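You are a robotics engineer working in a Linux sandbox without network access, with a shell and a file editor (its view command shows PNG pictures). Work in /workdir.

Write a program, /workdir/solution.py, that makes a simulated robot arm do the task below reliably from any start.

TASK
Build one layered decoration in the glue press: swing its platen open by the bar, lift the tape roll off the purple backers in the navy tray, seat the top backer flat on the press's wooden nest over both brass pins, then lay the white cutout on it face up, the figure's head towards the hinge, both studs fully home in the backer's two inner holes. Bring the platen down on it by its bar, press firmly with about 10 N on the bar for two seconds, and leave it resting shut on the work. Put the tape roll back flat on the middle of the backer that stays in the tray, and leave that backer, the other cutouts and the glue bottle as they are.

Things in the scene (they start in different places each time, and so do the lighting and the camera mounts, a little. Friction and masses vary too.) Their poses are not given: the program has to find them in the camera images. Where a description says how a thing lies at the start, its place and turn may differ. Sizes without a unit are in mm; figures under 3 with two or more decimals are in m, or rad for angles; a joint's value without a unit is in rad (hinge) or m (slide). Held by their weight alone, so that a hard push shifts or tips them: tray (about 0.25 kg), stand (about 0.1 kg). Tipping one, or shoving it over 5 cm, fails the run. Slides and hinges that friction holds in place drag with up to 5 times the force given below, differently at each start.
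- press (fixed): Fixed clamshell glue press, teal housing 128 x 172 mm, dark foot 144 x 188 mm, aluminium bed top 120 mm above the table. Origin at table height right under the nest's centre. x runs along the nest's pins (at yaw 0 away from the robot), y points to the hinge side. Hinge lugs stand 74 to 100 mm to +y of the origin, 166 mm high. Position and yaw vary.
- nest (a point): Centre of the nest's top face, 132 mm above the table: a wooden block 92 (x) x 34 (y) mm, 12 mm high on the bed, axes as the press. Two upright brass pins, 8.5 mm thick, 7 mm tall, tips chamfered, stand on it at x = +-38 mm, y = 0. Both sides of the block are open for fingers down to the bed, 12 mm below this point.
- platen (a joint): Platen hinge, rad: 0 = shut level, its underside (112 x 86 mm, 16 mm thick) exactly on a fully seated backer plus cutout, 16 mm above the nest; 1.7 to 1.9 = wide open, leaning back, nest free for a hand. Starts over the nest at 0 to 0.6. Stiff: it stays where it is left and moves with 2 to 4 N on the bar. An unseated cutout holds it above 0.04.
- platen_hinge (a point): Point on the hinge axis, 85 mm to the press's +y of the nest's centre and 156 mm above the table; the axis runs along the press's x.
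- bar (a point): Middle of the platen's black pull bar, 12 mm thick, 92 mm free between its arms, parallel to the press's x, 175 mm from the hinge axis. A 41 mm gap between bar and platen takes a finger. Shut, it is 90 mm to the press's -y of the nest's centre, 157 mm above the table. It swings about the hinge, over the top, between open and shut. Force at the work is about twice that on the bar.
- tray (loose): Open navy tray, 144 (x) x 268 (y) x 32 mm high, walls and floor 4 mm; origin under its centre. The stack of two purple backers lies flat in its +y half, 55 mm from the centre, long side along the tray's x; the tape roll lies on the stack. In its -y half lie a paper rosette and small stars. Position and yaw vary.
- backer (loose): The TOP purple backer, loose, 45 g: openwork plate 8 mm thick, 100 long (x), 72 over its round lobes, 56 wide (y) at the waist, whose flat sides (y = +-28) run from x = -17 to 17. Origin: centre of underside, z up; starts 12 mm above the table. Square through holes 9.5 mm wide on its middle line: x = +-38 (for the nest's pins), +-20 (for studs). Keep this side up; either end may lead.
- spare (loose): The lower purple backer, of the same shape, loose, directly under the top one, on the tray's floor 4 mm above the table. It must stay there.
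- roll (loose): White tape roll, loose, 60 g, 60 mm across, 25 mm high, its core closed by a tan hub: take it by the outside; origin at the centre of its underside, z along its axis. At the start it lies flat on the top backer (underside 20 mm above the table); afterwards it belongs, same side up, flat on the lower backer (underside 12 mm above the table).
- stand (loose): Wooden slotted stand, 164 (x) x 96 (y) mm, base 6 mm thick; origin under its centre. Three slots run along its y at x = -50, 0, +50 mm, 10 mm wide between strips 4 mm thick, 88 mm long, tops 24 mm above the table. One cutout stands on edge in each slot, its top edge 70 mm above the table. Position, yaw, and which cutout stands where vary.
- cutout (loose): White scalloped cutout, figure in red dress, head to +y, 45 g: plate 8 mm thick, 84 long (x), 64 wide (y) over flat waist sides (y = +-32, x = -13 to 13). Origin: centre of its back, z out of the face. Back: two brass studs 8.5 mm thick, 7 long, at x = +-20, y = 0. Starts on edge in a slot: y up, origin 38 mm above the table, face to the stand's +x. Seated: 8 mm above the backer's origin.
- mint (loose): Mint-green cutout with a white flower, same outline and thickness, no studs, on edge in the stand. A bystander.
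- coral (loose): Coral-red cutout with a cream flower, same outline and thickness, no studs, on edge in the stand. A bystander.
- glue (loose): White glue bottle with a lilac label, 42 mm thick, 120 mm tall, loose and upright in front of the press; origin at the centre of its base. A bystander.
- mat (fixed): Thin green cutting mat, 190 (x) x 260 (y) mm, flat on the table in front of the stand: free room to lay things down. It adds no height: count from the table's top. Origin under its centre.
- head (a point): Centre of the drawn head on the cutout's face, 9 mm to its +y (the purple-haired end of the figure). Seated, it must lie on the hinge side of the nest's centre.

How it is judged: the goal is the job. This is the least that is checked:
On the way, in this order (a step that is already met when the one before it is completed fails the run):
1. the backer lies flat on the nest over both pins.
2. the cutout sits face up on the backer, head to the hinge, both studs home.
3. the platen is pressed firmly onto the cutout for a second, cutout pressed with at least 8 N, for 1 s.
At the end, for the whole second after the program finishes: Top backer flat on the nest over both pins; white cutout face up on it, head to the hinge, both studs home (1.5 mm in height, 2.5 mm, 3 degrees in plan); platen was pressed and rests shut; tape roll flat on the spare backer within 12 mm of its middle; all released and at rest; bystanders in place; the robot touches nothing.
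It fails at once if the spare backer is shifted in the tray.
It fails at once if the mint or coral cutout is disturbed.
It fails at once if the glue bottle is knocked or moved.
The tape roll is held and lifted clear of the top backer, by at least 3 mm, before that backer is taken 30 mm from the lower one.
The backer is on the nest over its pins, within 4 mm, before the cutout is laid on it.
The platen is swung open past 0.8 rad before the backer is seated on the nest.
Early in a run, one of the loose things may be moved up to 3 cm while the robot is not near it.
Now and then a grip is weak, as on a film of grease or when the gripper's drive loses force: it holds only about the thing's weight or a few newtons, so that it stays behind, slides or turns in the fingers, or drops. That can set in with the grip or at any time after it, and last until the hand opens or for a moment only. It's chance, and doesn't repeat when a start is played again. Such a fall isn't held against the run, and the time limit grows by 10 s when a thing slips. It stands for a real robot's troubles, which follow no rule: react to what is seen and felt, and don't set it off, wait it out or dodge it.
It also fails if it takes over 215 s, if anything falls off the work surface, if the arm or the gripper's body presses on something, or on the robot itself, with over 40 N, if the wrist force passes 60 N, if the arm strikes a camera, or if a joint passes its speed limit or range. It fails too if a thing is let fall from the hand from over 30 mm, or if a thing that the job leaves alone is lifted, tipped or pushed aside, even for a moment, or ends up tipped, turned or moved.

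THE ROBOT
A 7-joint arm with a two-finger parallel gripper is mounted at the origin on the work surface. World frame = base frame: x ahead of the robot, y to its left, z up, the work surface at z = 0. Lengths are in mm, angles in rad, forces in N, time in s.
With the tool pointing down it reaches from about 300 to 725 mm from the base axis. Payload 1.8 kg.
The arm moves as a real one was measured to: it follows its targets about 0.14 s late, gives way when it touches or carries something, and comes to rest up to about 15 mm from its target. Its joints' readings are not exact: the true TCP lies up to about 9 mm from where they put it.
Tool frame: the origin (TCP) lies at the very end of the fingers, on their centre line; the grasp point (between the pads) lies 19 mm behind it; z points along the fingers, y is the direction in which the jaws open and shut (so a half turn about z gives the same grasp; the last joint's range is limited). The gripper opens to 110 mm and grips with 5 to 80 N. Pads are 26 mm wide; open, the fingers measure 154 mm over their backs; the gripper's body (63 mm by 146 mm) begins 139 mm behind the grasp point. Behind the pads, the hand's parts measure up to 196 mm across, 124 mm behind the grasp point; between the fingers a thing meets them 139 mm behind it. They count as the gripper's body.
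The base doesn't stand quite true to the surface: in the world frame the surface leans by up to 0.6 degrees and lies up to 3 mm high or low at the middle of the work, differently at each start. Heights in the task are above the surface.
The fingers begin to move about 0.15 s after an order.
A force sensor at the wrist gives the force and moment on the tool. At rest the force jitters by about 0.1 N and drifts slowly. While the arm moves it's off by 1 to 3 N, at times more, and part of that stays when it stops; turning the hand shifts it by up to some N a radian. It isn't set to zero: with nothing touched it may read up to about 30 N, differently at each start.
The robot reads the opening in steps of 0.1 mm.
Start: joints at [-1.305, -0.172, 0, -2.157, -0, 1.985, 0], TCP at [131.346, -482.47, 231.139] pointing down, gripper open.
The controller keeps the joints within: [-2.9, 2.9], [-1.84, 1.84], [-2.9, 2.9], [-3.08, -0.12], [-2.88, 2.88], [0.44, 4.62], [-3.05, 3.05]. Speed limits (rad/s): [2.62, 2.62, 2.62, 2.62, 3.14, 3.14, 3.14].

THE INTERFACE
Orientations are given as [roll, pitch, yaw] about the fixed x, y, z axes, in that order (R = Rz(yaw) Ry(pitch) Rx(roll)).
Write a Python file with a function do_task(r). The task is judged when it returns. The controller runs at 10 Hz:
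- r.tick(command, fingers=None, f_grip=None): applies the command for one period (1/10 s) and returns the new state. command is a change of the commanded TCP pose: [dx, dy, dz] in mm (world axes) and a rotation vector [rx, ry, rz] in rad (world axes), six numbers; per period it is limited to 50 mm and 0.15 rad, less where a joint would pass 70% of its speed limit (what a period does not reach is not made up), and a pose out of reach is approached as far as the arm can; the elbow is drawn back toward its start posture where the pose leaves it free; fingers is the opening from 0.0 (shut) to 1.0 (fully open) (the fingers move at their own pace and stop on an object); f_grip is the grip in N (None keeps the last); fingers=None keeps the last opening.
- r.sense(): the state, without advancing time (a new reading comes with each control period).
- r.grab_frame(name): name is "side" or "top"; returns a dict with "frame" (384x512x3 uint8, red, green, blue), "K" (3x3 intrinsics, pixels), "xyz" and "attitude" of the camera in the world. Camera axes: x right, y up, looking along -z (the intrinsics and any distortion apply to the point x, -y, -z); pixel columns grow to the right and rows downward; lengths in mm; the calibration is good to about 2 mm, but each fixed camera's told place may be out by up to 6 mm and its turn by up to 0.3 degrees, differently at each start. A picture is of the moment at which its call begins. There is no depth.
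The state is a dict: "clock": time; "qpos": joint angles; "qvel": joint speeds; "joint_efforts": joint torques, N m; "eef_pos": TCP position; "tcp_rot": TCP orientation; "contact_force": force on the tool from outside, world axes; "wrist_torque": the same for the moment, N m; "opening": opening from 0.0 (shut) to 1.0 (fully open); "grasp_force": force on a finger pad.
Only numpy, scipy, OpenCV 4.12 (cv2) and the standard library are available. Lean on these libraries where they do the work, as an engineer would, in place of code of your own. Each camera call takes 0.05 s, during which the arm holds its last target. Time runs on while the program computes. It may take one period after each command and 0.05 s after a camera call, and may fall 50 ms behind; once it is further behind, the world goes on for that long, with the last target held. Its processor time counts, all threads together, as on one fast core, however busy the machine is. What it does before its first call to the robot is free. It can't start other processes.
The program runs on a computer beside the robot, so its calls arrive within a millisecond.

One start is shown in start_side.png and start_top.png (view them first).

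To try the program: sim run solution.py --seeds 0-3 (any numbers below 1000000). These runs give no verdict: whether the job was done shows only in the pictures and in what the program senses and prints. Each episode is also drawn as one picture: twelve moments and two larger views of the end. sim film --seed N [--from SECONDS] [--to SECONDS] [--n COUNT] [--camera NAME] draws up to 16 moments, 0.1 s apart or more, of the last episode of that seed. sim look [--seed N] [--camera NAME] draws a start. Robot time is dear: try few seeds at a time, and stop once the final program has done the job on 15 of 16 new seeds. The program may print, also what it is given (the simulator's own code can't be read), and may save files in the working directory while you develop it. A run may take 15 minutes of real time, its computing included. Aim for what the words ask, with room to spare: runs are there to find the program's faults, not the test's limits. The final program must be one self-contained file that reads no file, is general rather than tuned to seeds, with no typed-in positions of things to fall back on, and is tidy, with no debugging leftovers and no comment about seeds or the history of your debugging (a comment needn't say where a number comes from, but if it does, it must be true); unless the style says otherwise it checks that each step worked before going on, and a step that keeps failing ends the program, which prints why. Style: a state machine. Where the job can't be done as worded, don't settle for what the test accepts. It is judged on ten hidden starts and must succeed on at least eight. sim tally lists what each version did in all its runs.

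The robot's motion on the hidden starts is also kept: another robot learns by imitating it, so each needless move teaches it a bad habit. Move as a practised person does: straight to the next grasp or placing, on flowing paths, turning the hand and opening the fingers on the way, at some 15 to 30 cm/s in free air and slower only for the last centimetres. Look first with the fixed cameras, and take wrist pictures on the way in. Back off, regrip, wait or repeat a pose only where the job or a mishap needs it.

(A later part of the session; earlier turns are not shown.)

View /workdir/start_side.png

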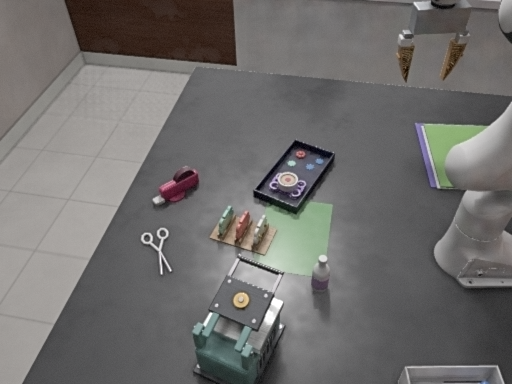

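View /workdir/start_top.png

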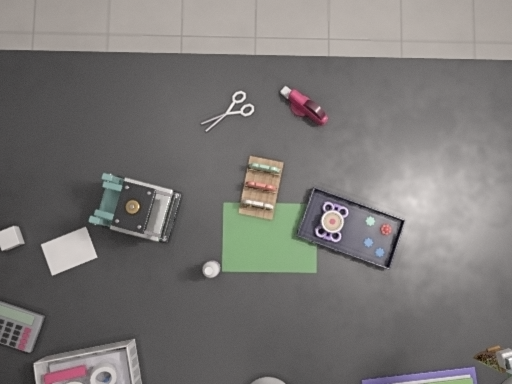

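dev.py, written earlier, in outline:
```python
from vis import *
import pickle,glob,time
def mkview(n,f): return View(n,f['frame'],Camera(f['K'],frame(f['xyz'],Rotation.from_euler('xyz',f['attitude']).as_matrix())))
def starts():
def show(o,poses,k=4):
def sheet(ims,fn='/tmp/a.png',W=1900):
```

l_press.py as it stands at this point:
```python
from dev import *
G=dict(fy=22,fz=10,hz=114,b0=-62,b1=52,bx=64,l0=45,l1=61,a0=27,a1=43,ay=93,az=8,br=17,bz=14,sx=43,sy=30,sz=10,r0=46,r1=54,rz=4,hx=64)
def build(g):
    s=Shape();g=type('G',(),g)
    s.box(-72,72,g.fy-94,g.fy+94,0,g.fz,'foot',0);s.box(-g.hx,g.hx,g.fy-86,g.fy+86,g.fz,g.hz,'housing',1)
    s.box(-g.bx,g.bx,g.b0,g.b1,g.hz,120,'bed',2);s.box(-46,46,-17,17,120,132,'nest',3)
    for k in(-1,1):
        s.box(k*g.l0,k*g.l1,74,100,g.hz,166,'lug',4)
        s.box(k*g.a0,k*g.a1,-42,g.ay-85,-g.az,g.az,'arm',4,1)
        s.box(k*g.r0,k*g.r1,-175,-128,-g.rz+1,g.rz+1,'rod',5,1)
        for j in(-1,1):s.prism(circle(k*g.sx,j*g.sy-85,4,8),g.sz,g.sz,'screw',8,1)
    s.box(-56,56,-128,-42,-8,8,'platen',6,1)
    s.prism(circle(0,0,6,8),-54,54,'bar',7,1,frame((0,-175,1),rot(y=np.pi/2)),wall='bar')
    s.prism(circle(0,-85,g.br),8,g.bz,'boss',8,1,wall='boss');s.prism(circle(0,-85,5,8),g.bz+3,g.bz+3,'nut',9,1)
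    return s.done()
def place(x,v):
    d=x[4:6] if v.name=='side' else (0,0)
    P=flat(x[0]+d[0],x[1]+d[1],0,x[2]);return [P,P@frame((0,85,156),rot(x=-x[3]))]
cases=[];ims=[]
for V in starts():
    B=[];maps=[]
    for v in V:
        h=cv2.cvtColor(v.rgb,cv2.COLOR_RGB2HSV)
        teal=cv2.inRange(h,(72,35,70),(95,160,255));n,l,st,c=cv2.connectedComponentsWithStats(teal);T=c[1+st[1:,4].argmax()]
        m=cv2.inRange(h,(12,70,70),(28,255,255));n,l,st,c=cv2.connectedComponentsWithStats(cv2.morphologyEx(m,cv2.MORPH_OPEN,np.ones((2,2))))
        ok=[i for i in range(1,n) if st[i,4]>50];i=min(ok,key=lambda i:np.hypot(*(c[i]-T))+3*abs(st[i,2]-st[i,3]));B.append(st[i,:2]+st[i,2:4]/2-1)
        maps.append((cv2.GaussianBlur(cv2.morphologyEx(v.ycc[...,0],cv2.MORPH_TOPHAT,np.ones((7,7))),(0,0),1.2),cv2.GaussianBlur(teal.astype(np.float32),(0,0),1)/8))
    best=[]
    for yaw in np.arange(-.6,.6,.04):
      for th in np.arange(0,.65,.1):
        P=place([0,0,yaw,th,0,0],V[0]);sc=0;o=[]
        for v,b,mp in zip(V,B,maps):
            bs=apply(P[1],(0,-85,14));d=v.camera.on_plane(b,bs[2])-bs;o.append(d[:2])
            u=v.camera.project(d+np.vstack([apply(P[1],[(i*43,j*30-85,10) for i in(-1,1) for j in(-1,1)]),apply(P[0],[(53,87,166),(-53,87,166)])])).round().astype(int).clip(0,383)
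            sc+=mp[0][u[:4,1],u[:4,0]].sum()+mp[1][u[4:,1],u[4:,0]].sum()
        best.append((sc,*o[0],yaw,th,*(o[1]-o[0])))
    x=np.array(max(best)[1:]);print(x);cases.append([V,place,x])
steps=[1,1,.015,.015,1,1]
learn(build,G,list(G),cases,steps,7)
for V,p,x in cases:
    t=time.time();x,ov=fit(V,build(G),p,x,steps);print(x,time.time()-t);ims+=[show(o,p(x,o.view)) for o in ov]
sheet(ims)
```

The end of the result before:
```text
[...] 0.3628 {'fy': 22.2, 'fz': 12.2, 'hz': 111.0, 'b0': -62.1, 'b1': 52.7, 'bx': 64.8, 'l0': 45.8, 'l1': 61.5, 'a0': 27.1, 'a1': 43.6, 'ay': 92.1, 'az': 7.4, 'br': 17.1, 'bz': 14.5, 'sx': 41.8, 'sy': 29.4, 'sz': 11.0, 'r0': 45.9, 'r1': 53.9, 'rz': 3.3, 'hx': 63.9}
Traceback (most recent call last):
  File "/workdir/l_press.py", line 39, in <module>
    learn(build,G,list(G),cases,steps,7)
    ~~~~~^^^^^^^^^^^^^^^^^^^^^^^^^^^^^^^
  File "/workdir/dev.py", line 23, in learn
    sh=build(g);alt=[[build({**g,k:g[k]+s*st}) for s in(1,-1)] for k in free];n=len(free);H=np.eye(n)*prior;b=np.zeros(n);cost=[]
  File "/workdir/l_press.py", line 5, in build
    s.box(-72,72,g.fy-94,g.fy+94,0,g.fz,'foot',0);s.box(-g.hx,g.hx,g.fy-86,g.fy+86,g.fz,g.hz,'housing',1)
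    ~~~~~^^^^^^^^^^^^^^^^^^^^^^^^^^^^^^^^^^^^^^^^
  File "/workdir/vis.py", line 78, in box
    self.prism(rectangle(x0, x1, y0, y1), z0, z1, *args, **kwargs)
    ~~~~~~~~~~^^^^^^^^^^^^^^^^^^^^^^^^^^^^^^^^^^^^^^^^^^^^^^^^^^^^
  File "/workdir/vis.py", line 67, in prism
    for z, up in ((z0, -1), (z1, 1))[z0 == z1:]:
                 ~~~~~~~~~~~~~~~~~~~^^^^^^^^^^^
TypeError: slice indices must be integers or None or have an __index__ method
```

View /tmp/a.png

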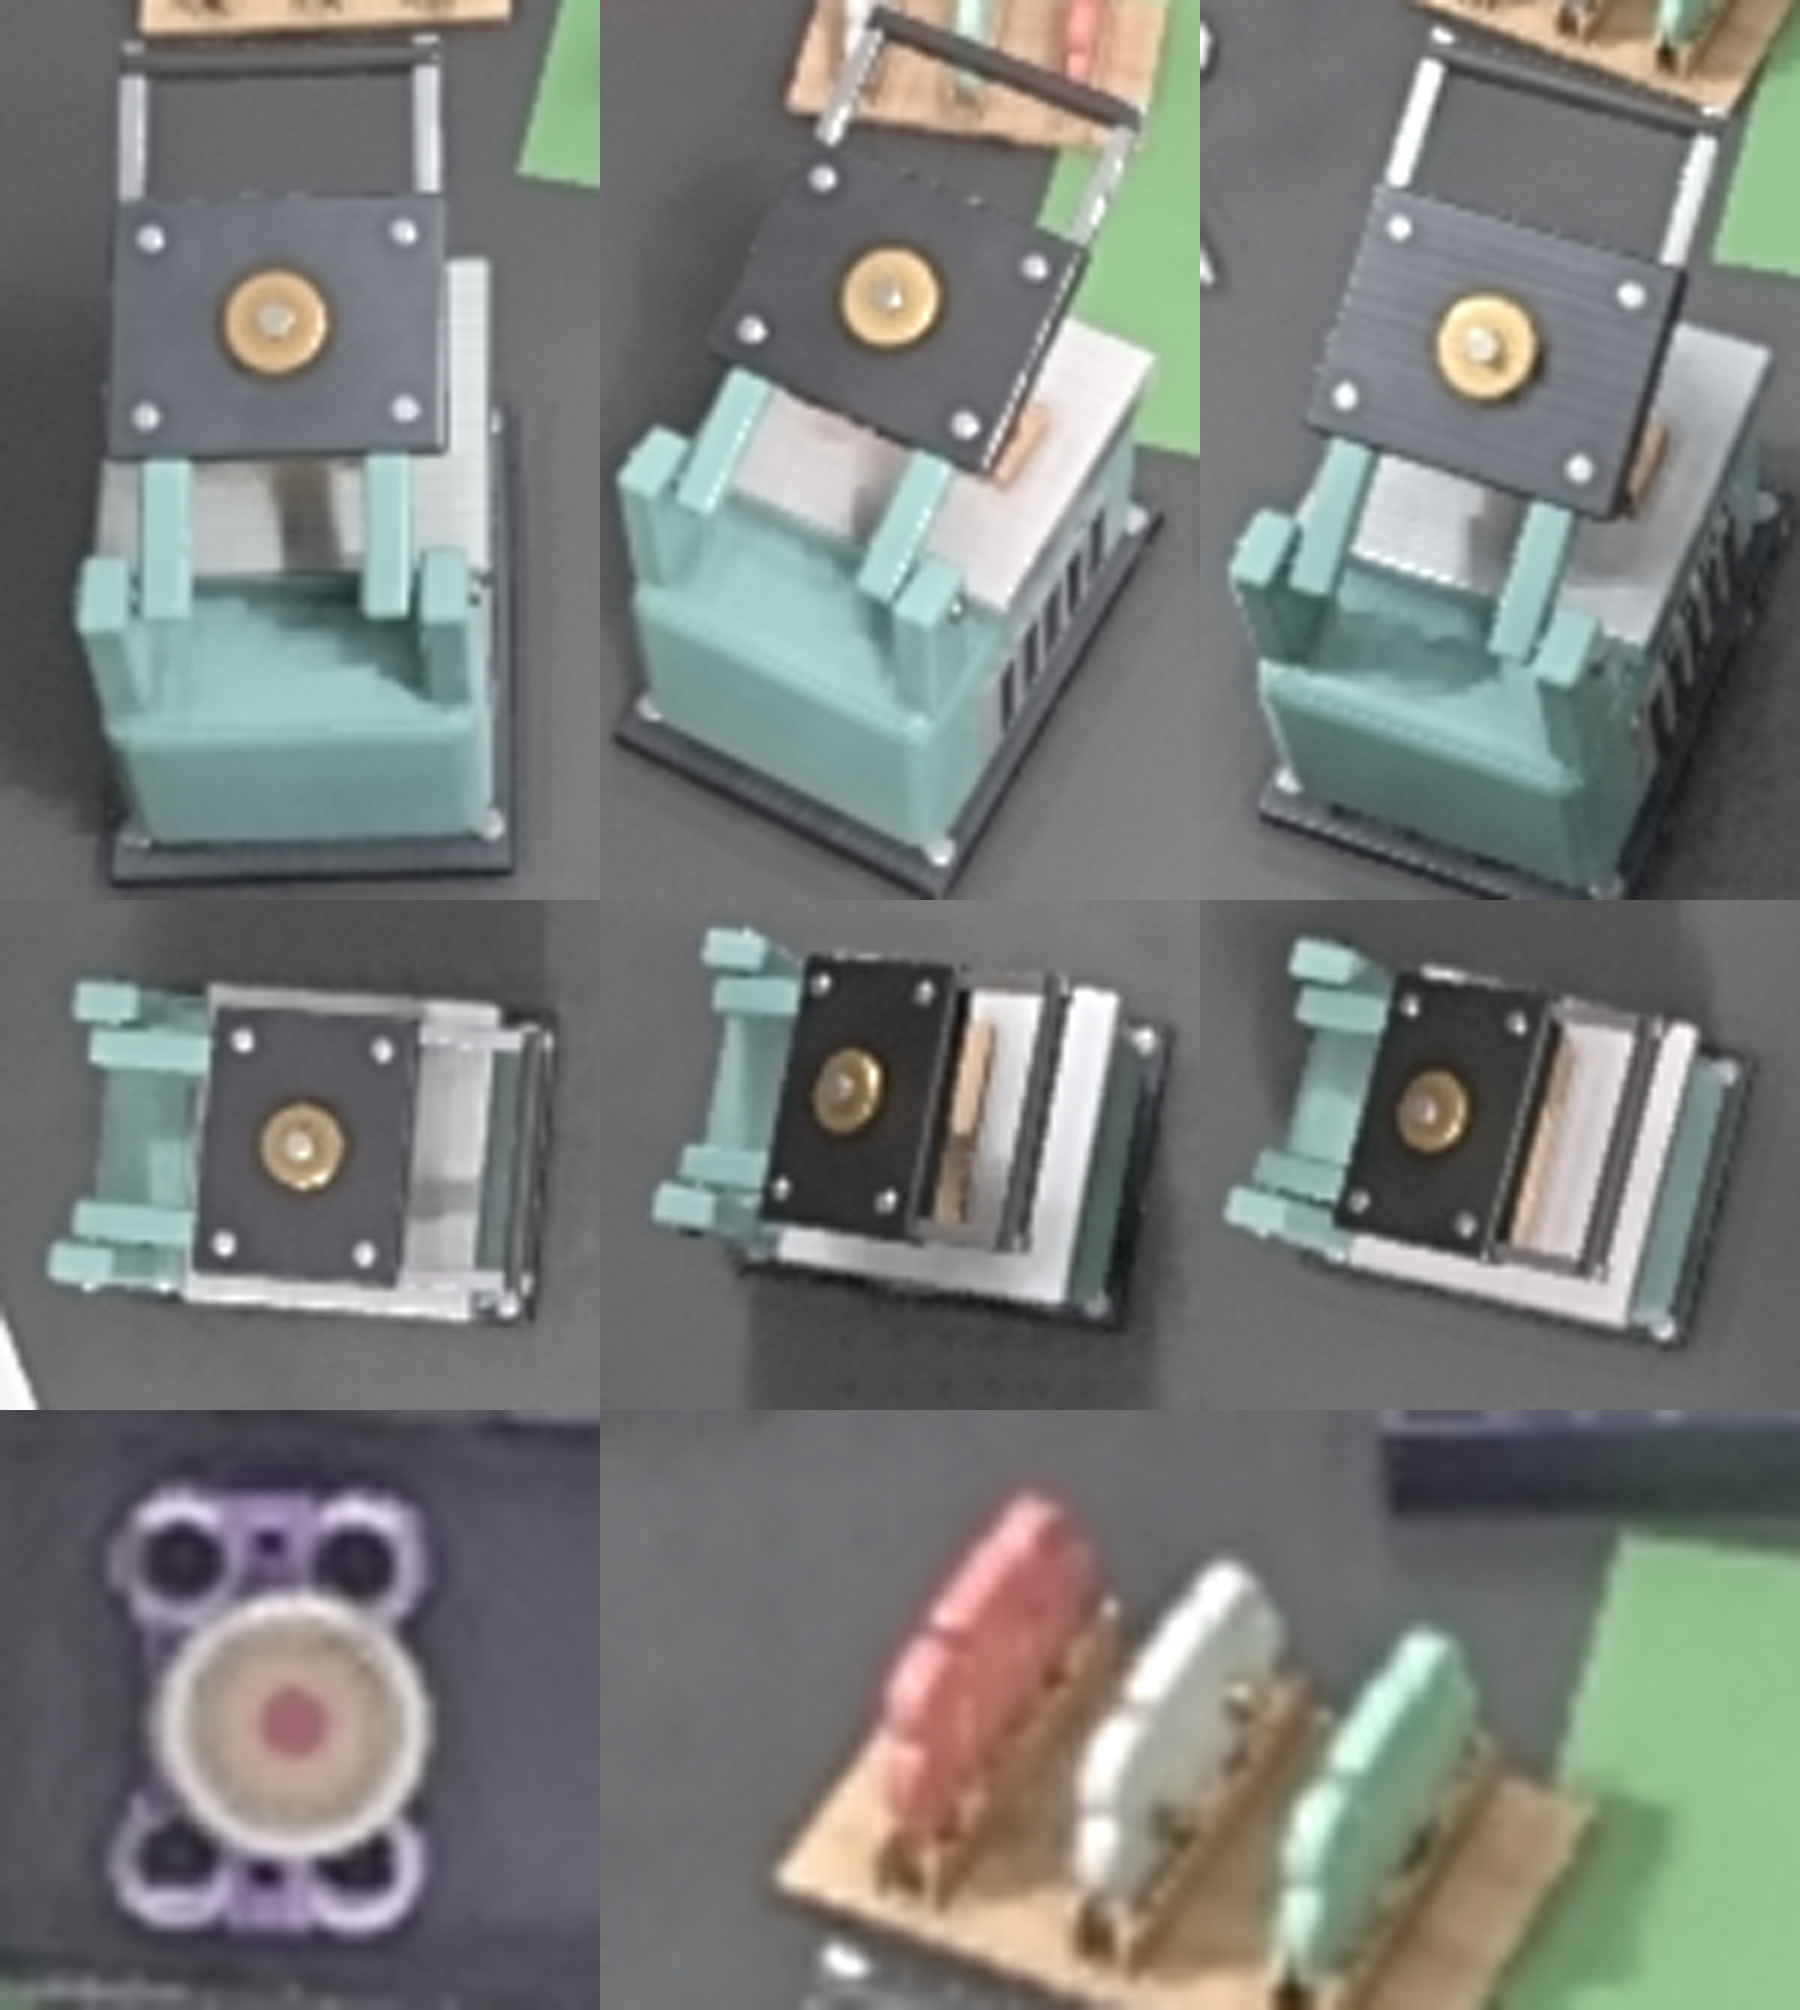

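```bash
cd /workdir; sed -i 's/\[z0 == z1:\]/[int(z0 == z1):]/' vis.py; cat >> vis.py <<'E'


# hue from, hue to (OpenCV's 0-180, wrapping), least saturation, least value
COLOURS = {"teal": (72, 96, 35, 70), "wood": (8, 26, 55, 70), "purple": (126, 148, 38, 115),
           "red": (168, 6, 80, 90), "green": (45, 68, 55, 70), "navy": (112, 135, 35, 0)}


def mask(view, colour):
    first, last, saturation, value = COLOURS[colour]
    h, s, v = cv2.split(cv2.cvtColor(view.rgb, cv2.COLOR_RGB2HSV))
    return (((h.astype(int) - first) % 180 <= (last - first) % 180) & (s >= saturation) & (v >= value)).astype(np.uint8)
E
cat > m.py <<'E'
from dev import *
ims=[]
pal=dict(teal=(255,255,0),wood=(0,160,255),purple=(255,0,255),red=(0,0,255),green=(0,160,0),navy=(160,0,0))
for V in starts():
  for v in V:
    im=v.rgb[...,::-1]//2
    for k in list(pal)[::-1]: im[mask(v,k)>0]=pal[k]
    ims.append(cv2.resize(im[100:320,70:450] if v.name=='top' else im[110:,150:380],None,fx=1.5,fy=1.5,interpolation=0))
sheet(ims)
E
python3 m.py
```

View /tmp/a.png

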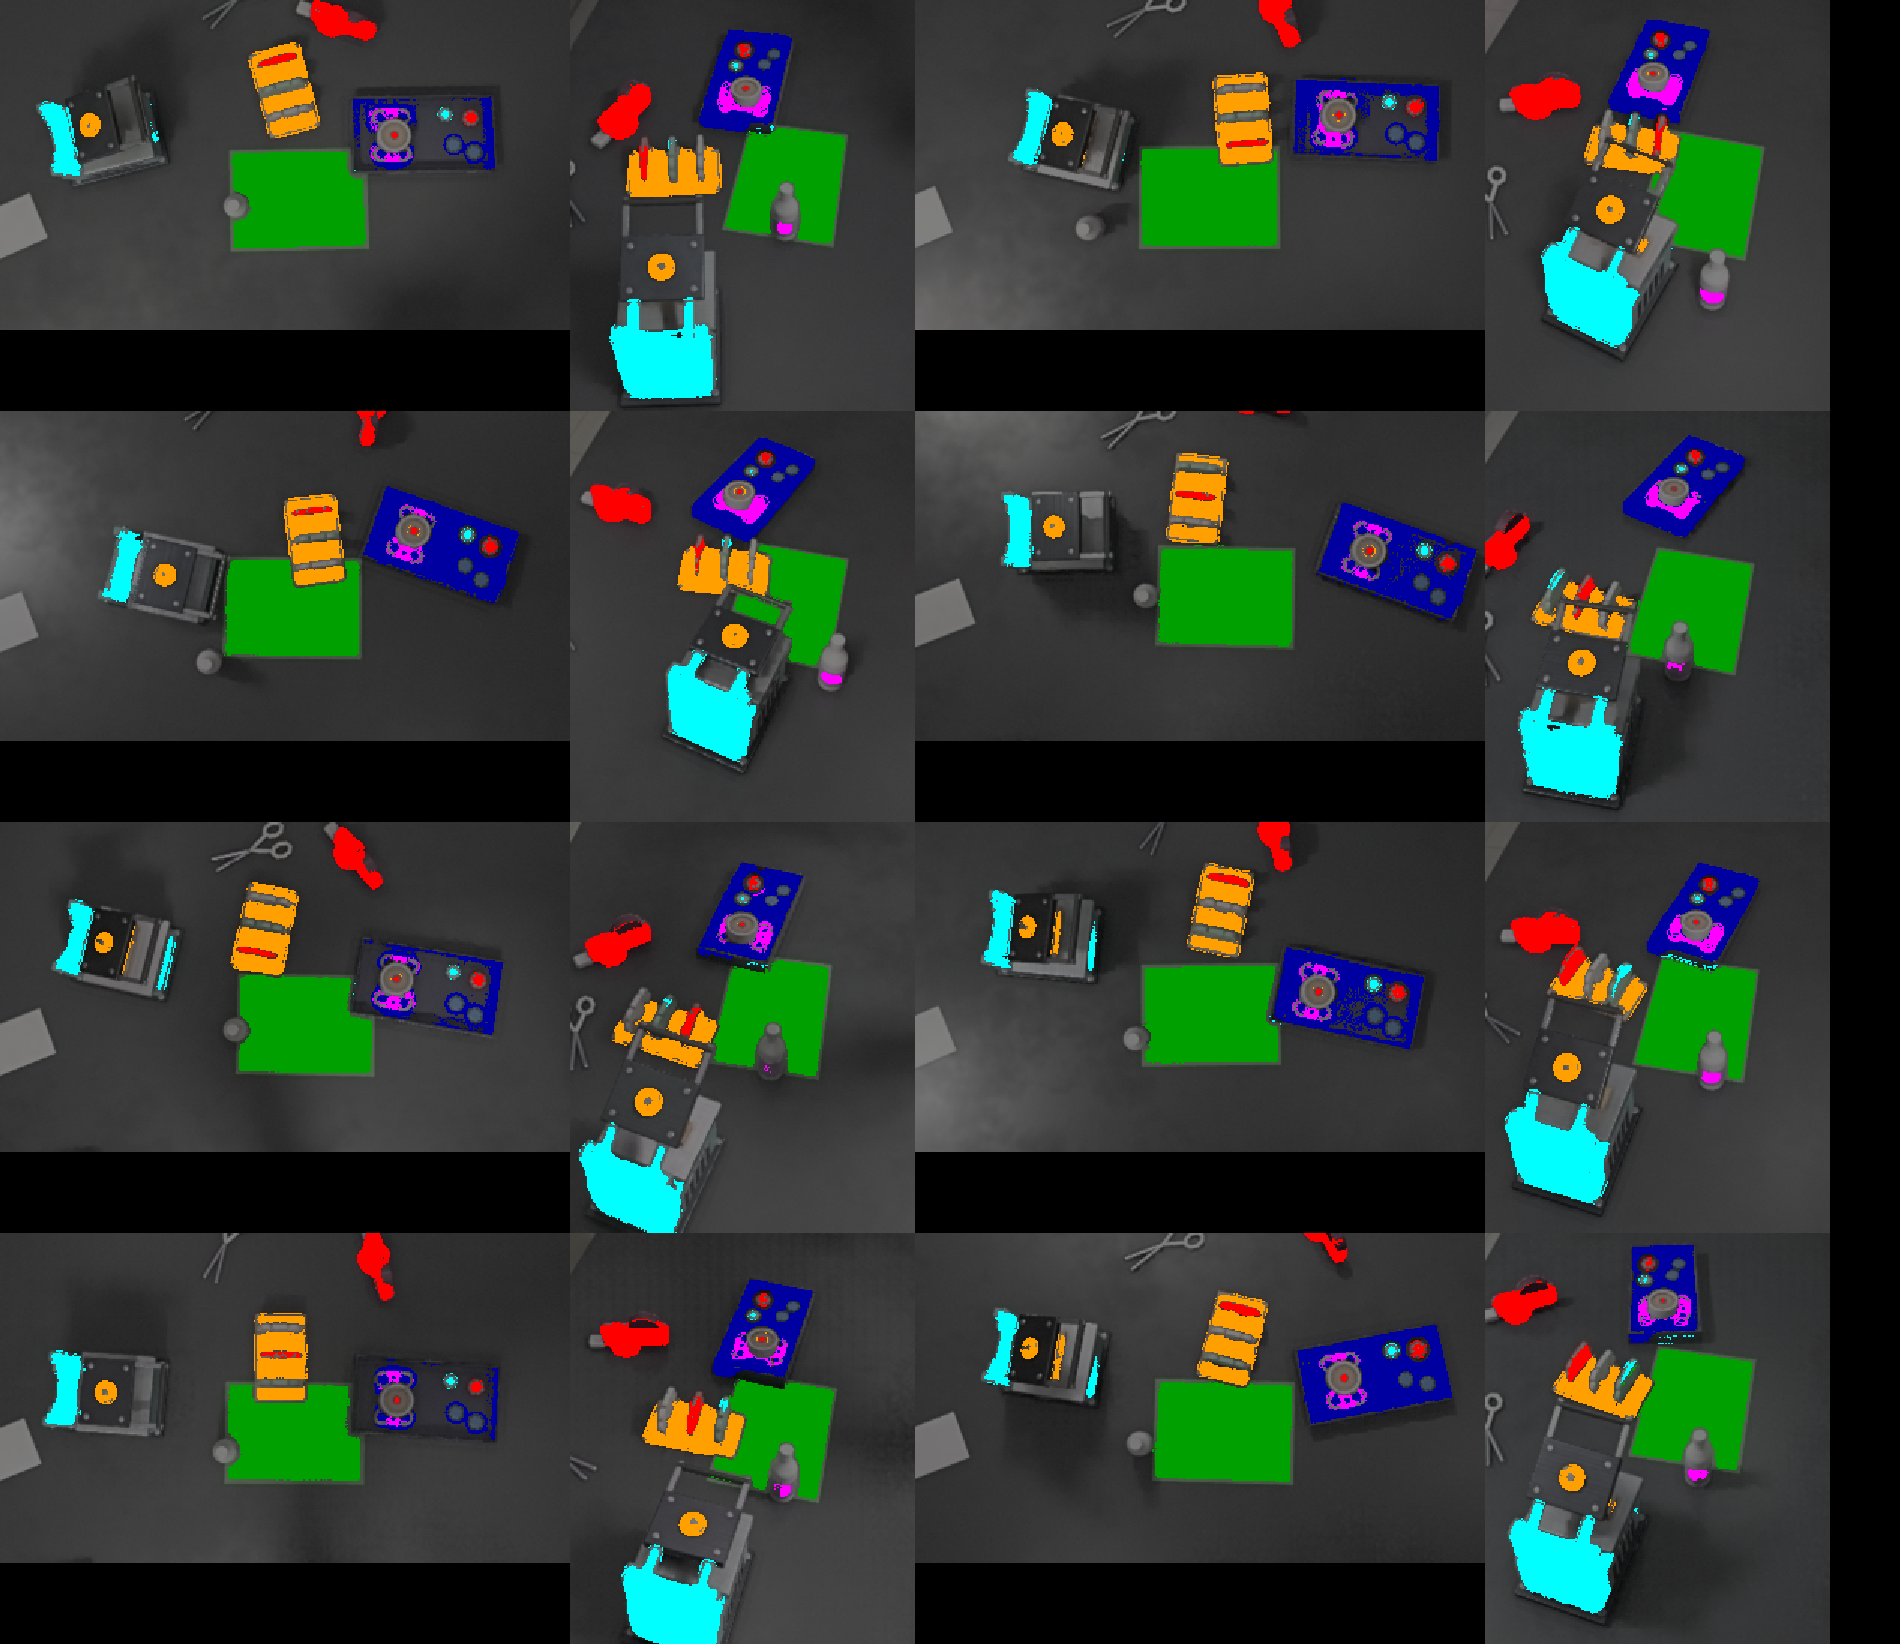

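```bash
cd /workdir; python3 - <<'E'
s=open('l_press.py').read()
s=s.replace("teal=cv2.inRange(h,(72,35,70),(95,160,255))","teal=mask(v,'teal')*255").replace("m=cv2.inRange(h,(12,70,70),(28,255,255))","m=mask(v,'wood')").replace("cv2.morphologyEx(m,cv2.MORPH_OPEN,np.ones((2,2)))","m").replace("st[i,2:4]/2-1","st[i,2:4]/2-.5")
s=s.replace("learn(build,G,list(G),cases,steps,7)","learn(build,G,[k for k in G if k not in('hx','hz','az','rz')],cases,steps,6)").replace("fz=10,hz=114","fz=12,hz=112")
open('l_press.py','w').write(s)
E
OMP_NUM_THREADS=1 python3 l_press.py
```

View /tmp/a.png

```text
[568.851 334.036   0.2     0.4     2.418  -4.687]
[545.474 215.72   -0.24    0.5    -8.089   1.362]
[499.214 217.551  -0.2     0.      1.869   5.476]
[552.664 278.892   0.04    0.2    -0.418   4.277]
[566.93  320.668  -0.2     0.4     0.995   1.567]
[582.839 268.97   -0.12    0.6    -1.922   3.991]
[509.251 308.937  -0.04    0.      4.845   4.979]
[560.653 295.222  -0.12    0.5     2.539   1.125]
0.3152 {'fy': 22.2, 'fz': 14.1, 'b0': -62.7, 'b1': 52.9, 'bx': 65.2, 'l0': 46.0, 'l1': 61.6, 'a0': 27.6, 'a1': 43.4, 'ay': 91.8, 'br': 16.8, 'bz': 13.6, 'sx': 41.7, 'sy': 28.9, 'sz': 10.3, 'r0': 46.0, 'r1': 53.9}
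0.3040 {'fy': 22.3, 'fz': 16.7, 'b0': -63.1, 'b1': 53.9, 'bx': 65.9, 'l0': 46.4, 'l1': 61.7, 'a0': 27.9, 'a1': 43.4, 'ay': 91.4, 'br': 16.7, 'bz': 13.4, 'sx': 41.9, 'sy': 29.0, 'sz': 10.2, 'r0': 46.0, 'r1': 53.9}
0.2985 {'fy': 22.8, 'fz': 19.7, 'b0': -63.5, 'b1': 54.6, 'bx': 66.6, 'l0': 46.5, 'l1': 61.7, 'a0': 28.1, 'a1': 43.3, 'ay': 91.2, 'br': 16.7, 'bz': 13.4, 'sx': 41.9, 'sy': 29.0, 'sz': 10.2, 'r0': 46.0, 'r1': 53.9}
0.2947 {'fy': 23.1, 'fz': 21.7, 'b0': -63.6, 'b1': 55.4, 'bx': 66.9, 'l0': 46.6, 'l1': 61.7, 'a0': 28.2, 'a1': 43.2, 'ay': 91.5, 'br': 16.7, 'bz': 13.3, 'sx': 41.9, 'sy': 29.0, 'sz': 10.1, 'r0': 46.0, 'r1': 53.9}
0.2910 {'fy': 23.5, 'fz': 24.0, 'b0': -63.9, 'b1': 56.2, 'bx': 67.0, 'l0': 46.6, 'l1': 61.7, 'a0': 28.2, 'a1': 43.1, 'ay': 91.3, 'br': 16.8, 'bz': 13.3, 'sx': 41.9, 'sy': 29.0, 'sz': 10.2, 'r0': 46.0, 'r1': 53.9}
0.2898 {'fy': 23.9, 'fz': 26.3, 'b0': -63.8, 'b1': 57.0, 'bx': 67.1, 'l0': 46.6, 'l1': 61.7, 'a0': 28.3, 'a1': 43.1, 'ay': 91.3, 'br': 16.8, 'bz': 13.3, 'sx': 41.9, 'sy': 29.0, 'sz': 10.2, 'r0': 46.0, 'r1': 53.9}
[568.977 334.653   0.229   0.415   1.864  -5.306] 0.7298028469085693
[545.395 216.99   -0.241   0.509  -8.231   0.998] 0.880307674407959
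[499.966 216.902  -0.201   0.021   1.395   6.146] 0.8329088687896729
[553.832 277.249   0.037   0.241  -0.811   5.576] 0.8842267990112305
[565.286 317.611  -0.206   0.47    0.822   3.774] 1.098447561264038
[582.243 273.102  -0.104   0.558  -0.095   1.322] 0.9454114437103271
[508.587 308.772  -0.063   0.012   4.287   4.329] 0.8459353446960449
[559.919 293.462  -0.139   0.528   3.789   2.218] 0.9401836395263672
```

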